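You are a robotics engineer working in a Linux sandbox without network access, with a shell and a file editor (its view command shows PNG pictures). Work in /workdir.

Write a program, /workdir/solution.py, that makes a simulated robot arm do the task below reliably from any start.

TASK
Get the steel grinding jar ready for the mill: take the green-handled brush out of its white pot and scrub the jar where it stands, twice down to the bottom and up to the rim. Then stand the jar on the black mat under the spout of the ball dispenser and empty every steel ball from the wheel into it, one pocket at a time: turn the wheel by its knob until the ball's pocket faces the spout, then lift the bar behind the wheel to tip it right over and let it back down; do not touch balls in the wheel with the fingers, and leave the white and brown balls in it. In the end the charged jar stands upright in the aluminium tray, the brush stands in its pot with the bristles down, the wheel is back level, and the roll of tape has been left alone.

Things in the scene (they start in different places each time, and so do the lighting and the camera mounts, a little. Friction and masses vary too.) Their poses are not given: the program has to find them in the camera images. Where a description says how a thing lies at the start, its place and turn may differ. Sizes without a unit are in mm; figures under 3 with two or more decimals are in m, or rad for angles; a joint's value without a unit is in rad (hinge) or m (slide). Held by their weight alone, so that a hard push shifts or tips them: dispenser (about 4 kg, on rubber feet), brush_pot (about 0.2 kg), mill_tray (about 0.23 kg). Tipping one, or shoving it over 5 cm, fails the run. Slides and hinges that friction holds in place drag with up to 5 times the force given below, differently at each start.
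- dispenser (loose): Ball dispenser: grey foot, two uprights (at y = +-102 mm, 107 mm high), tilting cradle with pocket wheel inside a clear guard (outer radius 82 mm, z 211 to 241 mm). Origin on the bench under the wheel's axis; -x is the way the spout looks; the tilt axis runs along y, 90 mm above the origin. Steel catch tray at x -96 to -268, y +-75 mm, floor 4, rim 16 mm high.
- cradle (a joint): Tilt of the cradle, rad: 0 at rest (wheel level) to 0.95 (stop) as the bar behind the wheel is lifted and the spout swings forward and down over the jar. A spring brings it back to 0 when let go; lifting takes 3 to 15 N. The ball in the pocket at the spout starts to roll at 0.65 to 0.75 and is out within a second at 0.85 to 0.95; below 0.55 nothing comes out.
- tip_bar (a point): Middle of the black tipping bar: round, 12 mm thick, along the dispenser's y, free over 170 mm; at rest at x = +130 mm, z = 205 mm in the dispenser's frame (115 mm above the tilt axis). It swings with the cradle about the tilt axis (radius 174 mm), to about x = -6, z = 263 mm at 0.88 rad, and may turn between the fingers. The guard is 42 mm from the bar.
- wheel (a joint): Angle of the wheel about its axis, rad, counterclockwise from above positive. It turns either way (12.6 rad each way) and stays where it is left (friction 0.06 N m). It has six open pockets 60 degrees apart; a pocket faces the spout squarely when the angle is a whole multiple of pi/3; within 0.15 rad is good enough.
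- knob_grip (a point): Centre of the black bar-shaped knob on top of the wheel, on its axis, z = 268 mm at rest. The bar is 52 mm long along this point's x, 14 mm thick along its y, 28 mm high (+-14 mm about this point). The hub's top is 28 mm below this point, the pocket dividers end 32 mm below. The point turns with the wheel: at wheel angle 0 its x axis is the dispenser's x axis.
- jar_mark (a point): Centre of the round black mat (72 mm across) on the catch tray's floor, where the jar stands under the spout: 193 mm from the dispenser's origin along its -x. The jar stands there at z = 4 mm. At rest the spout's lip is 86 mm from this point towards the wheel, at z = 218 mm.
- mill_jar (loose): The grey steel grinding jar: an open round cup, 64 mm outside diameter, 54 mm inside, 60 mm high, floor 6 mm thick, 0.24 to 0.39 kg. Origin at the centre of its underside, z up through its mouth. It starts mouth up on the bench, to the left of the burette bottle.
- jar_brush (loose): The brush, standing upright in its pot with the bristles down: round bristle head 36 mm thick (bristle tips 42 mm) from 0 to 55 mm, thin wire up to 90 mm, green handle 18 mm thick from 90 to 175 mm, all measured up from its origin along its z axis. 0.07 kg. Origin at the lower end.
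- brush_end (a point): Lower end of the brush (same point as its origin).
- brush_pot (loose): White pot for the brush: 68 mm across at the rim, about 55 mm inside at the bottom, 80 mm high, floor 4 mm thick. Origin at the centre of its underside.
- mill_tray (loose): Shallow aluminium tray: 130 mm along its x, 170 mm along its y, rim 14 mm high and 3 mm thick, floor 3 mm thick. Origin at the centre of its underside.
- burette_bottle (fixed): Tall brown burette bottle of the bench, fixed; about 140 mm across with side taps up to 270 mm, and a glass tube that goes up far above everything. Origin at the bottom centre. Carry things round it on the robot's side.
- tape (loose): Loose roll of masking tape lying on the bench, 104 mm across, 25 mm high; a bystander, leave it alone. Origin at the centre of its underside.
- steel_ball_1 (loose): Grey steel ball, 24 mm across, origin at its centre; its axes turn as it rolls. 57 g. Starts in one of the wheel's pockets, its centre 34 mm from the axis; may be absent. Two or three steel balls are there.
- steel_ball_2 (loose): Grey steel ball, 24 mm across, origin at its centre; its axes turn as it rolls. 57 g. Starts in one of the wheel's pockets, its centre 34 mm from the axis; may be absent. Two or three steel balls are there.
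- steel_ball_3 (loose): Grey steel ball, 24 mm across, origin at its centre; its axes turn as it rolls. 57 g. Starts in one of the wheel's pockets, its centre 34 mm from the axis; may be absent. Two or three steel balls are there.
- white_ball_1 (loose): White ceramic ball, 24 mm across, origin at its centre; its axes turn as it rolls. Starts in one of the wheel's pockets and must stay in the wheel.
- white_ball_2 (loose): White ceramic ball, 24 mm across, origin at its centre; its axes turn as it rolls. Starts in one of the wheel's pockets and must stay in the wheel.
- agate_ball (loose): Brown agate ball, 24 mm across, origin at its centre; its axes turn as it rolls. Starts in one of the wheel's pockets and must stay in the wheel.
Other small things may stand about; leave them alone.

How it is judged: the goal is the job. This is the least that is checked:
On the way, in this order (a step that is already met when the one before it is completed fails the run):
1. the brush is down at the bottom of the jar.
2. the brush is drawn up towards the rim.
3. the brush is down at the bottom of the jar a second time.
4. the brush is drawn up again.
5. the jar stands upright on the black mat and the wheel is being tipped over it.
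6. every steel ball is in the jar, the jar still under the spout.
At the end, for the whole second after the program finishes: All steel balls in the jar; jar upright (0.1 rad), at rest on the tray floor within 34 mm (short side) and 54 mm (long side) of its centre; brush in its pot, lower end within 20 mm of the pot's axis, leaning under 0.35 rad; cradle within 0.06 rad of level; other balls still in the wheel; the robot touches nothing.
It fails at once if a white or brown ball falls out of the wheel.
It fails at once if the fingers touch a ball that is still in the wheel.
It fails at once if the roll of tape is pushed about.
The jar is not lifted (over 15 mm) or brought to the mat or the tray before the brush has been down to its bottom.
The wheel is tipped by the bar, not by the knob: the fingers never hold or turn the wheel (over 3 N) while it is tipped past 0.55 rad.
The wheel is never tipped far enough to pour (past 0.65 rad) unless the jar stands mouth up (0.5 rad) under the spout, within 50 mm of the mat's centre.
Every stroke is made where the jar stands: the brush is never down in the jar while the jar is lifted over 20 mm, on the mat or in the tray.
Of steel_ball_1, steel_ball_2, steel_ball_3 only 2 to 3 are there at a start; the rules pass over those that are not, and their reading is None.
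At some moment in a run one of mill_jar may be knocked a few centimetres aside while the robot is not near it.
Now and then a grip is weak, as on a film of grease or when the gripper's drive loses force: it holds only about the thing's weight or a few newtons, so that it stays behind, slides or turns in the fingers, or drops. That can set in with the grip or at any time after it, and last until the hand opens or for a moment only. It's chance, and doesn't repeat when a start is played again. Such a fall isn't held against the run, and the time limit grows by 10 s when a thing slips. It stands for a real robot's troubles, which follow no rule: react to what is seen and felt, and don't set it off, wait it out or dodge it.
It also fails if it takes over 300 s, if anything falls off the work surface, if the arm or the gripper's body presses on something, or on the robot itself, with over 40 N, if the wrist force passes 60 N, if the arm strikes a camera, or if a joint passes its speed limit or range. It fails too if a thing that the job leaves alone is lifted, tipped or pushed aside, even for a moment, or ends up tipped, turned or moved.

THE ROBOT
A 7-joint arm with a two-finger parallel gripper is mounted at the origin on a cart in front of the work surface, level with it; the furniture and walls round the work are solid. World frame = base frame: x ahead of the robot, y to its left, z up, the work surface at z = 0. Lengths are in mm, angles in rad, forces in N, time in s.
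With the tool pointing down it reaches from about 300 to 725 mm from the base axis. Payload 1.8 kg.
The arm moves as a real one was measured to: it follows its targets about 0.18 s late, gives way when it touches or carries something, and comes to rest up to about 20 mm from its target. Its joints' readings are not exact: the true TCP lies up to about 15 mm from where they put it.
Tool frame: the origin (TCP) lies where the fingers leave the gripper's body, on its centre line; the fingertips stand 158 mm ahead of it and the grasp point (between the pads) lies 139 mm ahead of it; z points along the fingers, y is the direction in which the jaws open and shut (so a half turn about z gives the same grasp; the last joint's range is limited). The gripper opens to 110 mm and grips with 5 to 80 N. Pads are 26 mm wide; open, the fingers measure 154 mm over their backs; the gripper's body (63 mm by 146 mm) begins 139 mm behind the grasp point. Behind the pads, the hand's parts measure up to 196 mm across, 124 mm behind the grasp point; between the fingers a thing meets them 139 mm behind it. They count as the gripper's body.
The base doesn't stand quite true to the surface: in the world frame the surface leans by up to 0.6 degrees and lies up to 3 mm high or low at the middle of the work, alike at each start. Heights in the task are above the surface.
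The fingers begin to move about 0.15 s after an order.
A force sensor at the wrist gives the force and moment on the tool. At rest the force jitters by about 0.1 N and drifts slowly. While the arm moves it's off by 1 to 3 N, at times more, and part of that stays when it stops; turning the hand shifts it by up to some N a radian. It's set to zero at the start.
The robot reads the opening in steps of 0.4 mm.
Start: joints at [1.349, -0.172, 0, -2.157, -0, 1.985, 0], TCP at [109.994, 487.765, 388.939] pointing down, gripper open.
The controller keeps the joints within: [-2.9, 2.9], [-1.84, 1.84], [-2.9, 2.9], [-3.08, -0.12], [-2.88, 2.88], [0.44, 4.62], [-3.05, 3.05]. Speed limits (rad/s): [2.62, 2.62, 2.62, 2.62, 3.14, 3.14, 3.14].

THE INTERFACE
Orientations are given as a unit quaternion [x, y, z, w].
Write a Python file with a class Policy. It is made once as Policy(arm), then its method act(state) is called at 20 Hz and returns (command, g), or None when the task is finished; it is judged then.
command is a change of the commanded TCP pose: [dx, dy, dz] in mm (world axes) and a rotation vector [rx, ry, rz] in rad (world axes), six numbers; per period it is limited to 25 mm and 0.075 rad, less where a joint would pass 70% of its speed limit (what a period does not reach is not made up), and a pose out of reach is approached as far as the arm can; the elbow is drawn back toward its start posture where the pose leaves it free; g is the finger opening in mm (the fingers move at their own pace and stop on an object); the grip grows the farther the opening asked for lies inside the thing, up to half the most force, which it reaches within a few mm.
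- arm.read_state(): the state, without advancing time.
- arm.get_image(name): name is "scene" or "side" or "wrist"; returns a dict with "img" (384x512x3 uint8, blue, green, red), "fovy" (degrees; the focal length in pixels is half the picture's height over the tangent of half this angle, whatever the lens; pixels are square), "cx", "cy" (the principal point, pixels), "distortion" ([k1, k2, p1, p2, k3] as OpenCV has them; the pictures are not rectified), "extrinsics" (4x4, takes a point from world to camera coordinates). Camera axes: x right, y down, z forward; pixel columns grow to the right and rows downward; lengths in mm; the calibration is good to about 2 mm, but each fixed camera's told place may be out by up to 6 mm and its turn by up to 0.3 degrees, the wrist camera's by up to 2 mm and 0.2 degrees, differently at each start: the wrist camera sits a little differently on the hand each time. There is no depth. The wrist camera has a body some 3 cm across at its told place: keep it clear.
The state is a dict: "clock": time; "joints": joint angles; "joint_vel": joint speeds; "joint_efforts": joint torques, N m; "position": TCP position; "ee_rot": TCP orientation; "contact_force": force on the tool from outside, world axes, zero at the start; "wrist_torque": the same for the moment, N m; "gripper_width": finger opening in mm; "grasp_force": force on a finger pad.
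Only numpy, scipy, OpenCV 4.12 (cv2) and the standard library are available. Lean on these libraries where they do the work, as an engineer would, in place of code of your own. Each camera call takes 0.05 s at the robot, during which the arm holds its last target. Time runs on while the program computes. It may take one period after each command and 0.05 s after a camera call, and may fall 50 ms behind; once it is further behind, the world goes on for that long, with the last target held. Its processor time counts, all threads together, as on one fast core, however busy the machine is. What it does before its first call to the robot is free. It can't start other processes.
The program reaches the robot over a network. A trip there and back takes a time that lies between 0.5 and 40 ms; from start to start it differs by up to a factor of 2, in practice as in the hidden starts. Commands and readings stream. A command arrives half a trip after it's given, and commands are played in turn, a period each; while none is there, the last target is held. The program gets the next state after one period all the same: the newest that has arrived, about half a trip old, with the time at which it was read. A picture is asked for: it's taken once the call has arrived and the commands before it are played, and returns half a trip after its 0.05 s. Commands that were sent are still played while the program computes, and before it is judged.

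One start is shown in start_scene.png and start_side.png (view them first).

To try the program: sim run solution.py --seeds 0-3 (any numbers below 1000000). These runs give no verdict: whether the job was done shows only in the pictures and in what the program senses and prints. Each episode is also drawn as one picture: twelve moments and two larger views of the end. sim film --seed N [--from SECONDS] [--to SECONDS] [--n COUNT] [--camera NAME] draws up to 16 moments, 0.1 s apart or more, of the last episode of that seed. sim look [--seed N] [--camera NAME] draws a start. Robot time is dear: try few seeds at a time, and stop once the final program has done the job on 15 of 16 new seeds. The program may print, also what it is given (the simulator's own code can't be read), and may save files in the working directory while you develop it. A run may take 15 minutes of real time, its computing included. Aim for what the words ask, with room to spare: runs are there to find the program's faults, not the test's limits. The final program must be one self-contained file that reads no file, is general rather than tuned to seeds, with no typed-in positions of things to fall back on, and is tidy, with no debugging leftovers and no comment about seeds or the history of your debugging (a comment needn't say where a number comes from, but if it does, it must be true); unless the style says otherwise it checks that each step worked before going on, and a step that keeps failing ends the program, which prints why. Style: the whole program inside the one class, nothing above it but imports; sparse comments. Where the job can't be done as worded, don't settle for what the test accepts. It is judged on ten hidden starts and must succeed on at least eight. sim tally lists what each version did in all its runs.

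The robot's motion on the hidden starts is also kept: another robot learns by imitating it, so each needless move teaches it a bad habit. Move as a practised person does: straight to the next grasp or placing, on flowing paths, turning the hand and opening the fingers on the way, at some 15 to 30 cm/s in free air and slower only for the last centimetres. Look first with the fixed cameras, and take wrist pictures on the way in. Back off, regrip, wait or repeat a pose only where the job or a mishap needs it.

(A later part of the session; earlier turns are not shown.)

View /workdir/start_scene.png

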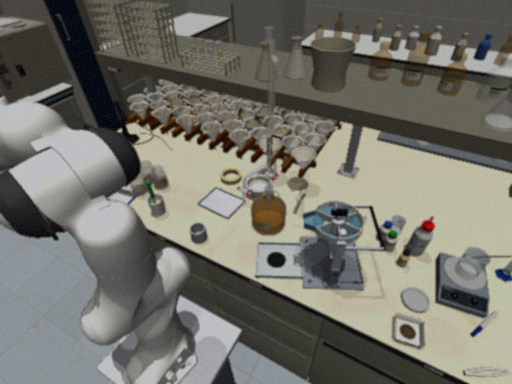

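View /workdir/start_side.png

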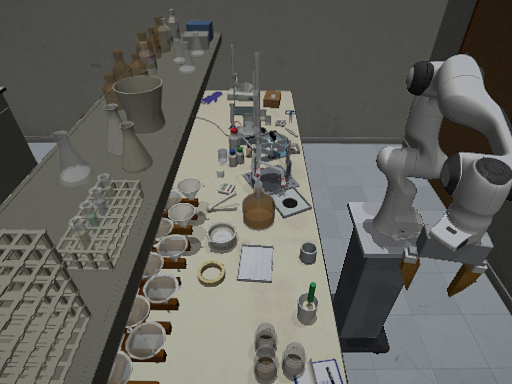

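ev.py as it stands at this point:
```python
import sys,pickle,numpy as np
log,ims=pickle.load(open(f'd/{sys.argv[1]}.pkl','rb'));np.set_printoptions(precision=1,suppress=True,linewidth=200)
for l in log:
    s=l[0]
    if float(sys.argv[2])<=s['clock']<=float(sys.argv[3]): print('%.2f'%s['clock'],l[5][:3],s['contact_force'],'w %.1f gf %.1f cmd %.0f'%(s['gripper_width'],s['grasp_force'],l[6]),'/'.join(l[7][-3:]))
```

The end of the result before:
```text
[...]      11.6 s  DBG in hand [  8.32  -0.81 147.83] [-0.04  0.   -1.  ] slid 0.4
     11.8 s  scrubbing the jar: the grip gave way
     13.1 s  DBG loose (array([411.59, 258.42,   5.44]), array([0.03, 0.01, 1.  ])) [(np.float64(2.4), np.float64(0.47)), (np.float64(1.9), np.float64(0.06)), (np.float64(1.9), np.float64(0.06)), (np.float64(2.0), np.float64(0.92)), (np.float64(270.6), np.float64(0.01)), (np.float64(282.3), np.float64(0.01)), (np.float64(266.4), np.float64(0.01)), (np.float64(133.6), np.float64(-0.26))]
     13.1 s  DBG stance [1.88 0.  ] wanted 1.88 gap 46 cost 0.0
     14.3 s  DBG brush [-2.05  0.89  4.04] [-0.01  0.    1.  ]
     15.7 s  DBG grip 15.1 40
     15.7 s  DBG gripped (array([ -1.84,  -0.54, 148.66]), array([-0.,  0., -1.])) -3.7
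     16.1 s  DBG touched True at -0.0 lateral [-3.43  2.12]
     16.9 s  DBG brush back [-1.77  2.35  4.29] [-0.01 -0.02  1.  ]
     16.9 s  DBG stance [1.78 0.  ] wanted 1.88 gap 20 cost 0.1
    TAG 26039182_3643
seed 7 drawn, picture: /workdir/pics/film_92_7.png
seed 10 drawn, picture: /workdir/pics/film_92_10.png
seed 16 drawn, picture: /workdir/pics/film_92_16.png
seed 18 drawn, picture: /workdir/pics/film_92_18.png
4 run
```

```bash
cd /workdir && python3 - <<'E'
import pickle,cv2,numpy as np
o=[]
for s,ts in ((16,(6.3,9.1,16.7,18.0)),(10,(7.4,10,14.4,32.6))):
    log,ims=pickle.load(open(f'd/c{s}.pkl','rb'))
    o.append(np.hstack([min((x for x in ims if x[1]=='wrist'),key=lambda x:abs(x[2]['clock']-t))[3]['img'] for t in ts]))
cv2.imwrite('w.png',np.vstack(o))
E
```

View /workdir/w.png

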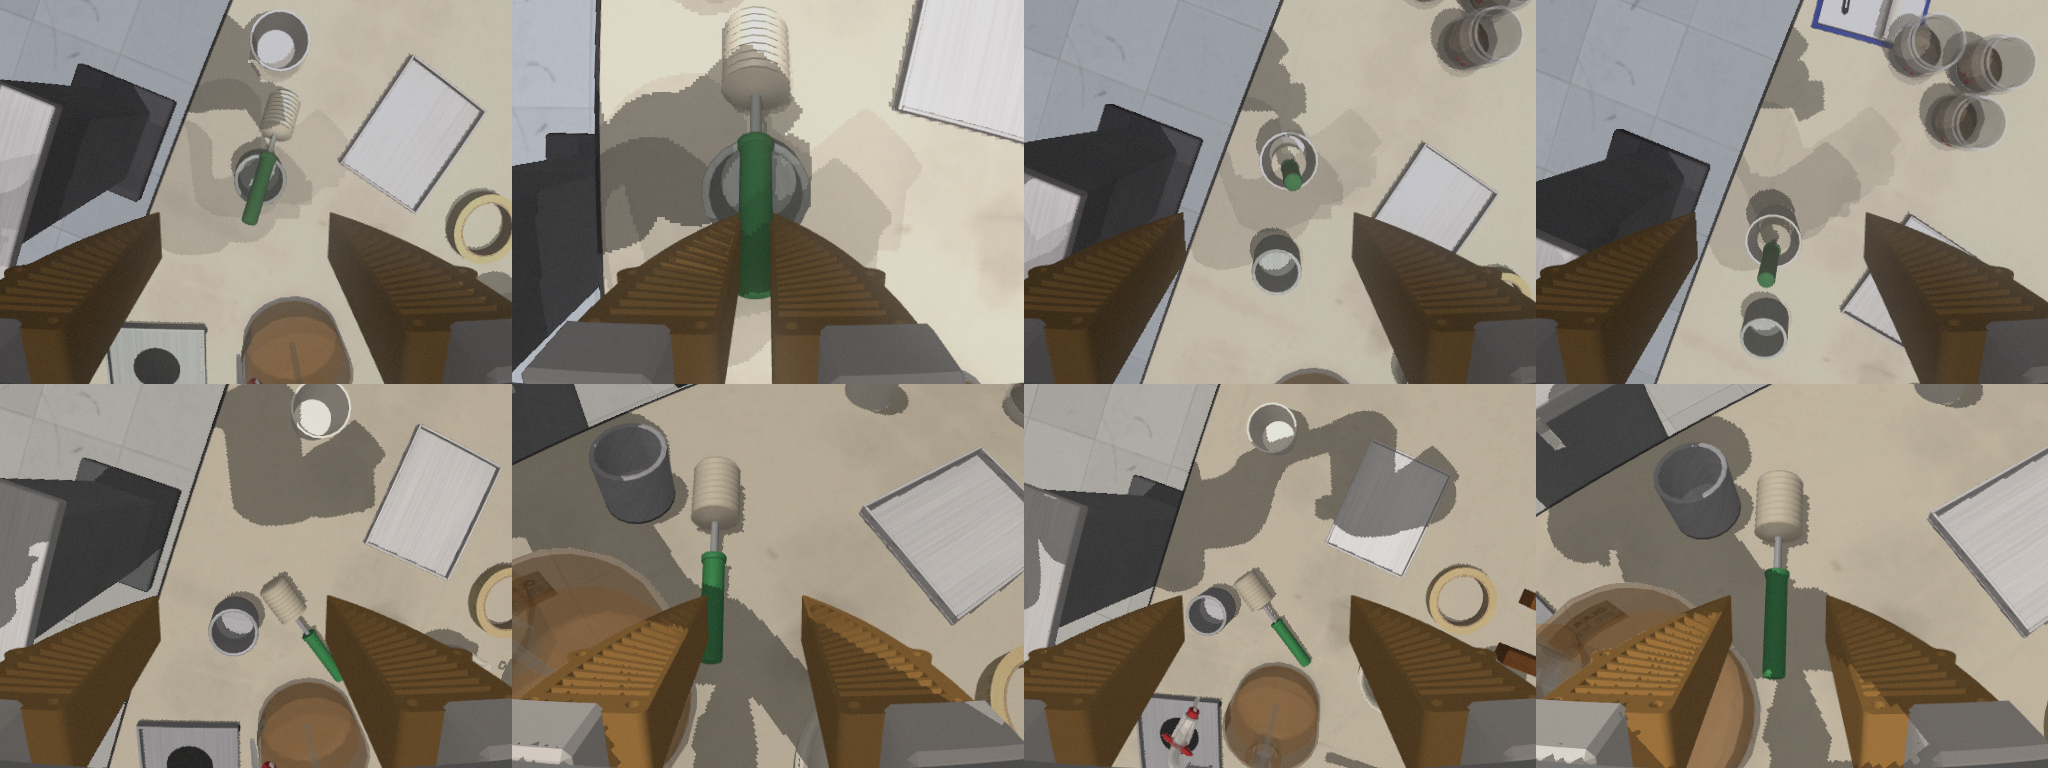

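```bash
cd /workdir && sim film --seed 16 --from 11.6 --to 16.5 --n 8 --camera side; python3 -c "
import cv2,numpy as np,glob,os
f=sorted(glob.glob('pics/part*'),key=os.path.getmtime)[-1:]
o=[]
for n in f:
    a=cv2.imread(n);o.append(np.hstack([cv2.resize(a[300*(i//3)+130:300*(i//3)+300,400*(i%3)+170:400*(i%3)+295],None,fx=2,fy=2,interpolation=cv2.INTER_CUBIC) for i in range(8)]))
cv2.imwrite('w.png',np.vstack(o))"; python3 ev.py c16 12.6 15 | awk 'NR%3==0'
```

View /workdir/w.png

```text
picture: /workdir/pics/part_9_16.png
12.73 [412.1 333.8 236.7] [1.7 0.7 3.2] w 15.1 gf 39.9 cmd 7 brush_into/touch_down/move
12.88 [412.9 330.3 233.7] [1.  0.9 8.5] w 15.1 gf 40.0 cmd 7 brush_into/touch_down/move
13.03 [410.7 331.7 215.8] [0.8 0.  3.6] w 15.1 gf 39.9 cmd 7 brush_into/touch_down/move
13.18 [408.8 333.4 188.7] [1.1 0.7 1.9] w 15.1 gf 39.9 cmd 7 brush_into/touch_down/move
13.33 [409.6 330.5 172.5] [0.4 1.  0.9] w 15.1 gf 39.9 cmd 7 brush_into/touch_down/move
13.48 [410.2 329.3 164.7] [1.6 0.6 1.9] w 15.1 gf 39.9 cmd 7 brush_into/touch_down/move
13.63 [410.4 330.6 162.4] [1.2 0.1 3.5] w 15.1 gf 40.0 cmd 7 brush_into/touch_down/move
13.78 [410.3 330.3 162.1] [0.8 0.5 7.5] w 15.1 gf 39.9 cmd 52 scrub/release/wait
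13.93 [410.3 330.1 162.4] [1.3 0.5 3.7] w 15.1 gf 39.9 cmd 52 scrub/release/wait
14.08 [409.7 331.5 161.5] [1.3 0.6 2.6] w 47.6 gf 0.0 cmd 52 persist/scrub/move
14.23 [409.8 331.4 161.2] [1.6 0.4 2.8] w 51.8 gf 0.0 cmd 52 persist/scrub/move
14.38 [408.7 335.9 163.2] [1.3 0.2 1.8] w 52.2 gf 0.0 cmd 52 persist/scrub/move
14.53 [403.7 350.1 172.3] [1.5 0.9 2. ] w 52.2 gf 0.0 cmd 92 find_brush/release/wait
14.68 [394.2 366.2 190.5] [ 1.2 -0.1  2.7] w 52.2 gf 0.0 cmd 92 find_brush/release/wait
14.83 [387.2 383.5 202.5] [0.9 1.3 3.7] w 86.9 gf 0.0 cmd 92 take_brush/find_brush/move
14.98 [386.  395.2 203.4] [0.9 1.2 2.9] w 91.9 gf 0.0 cmd 92 take_brush/find_brush/move
```

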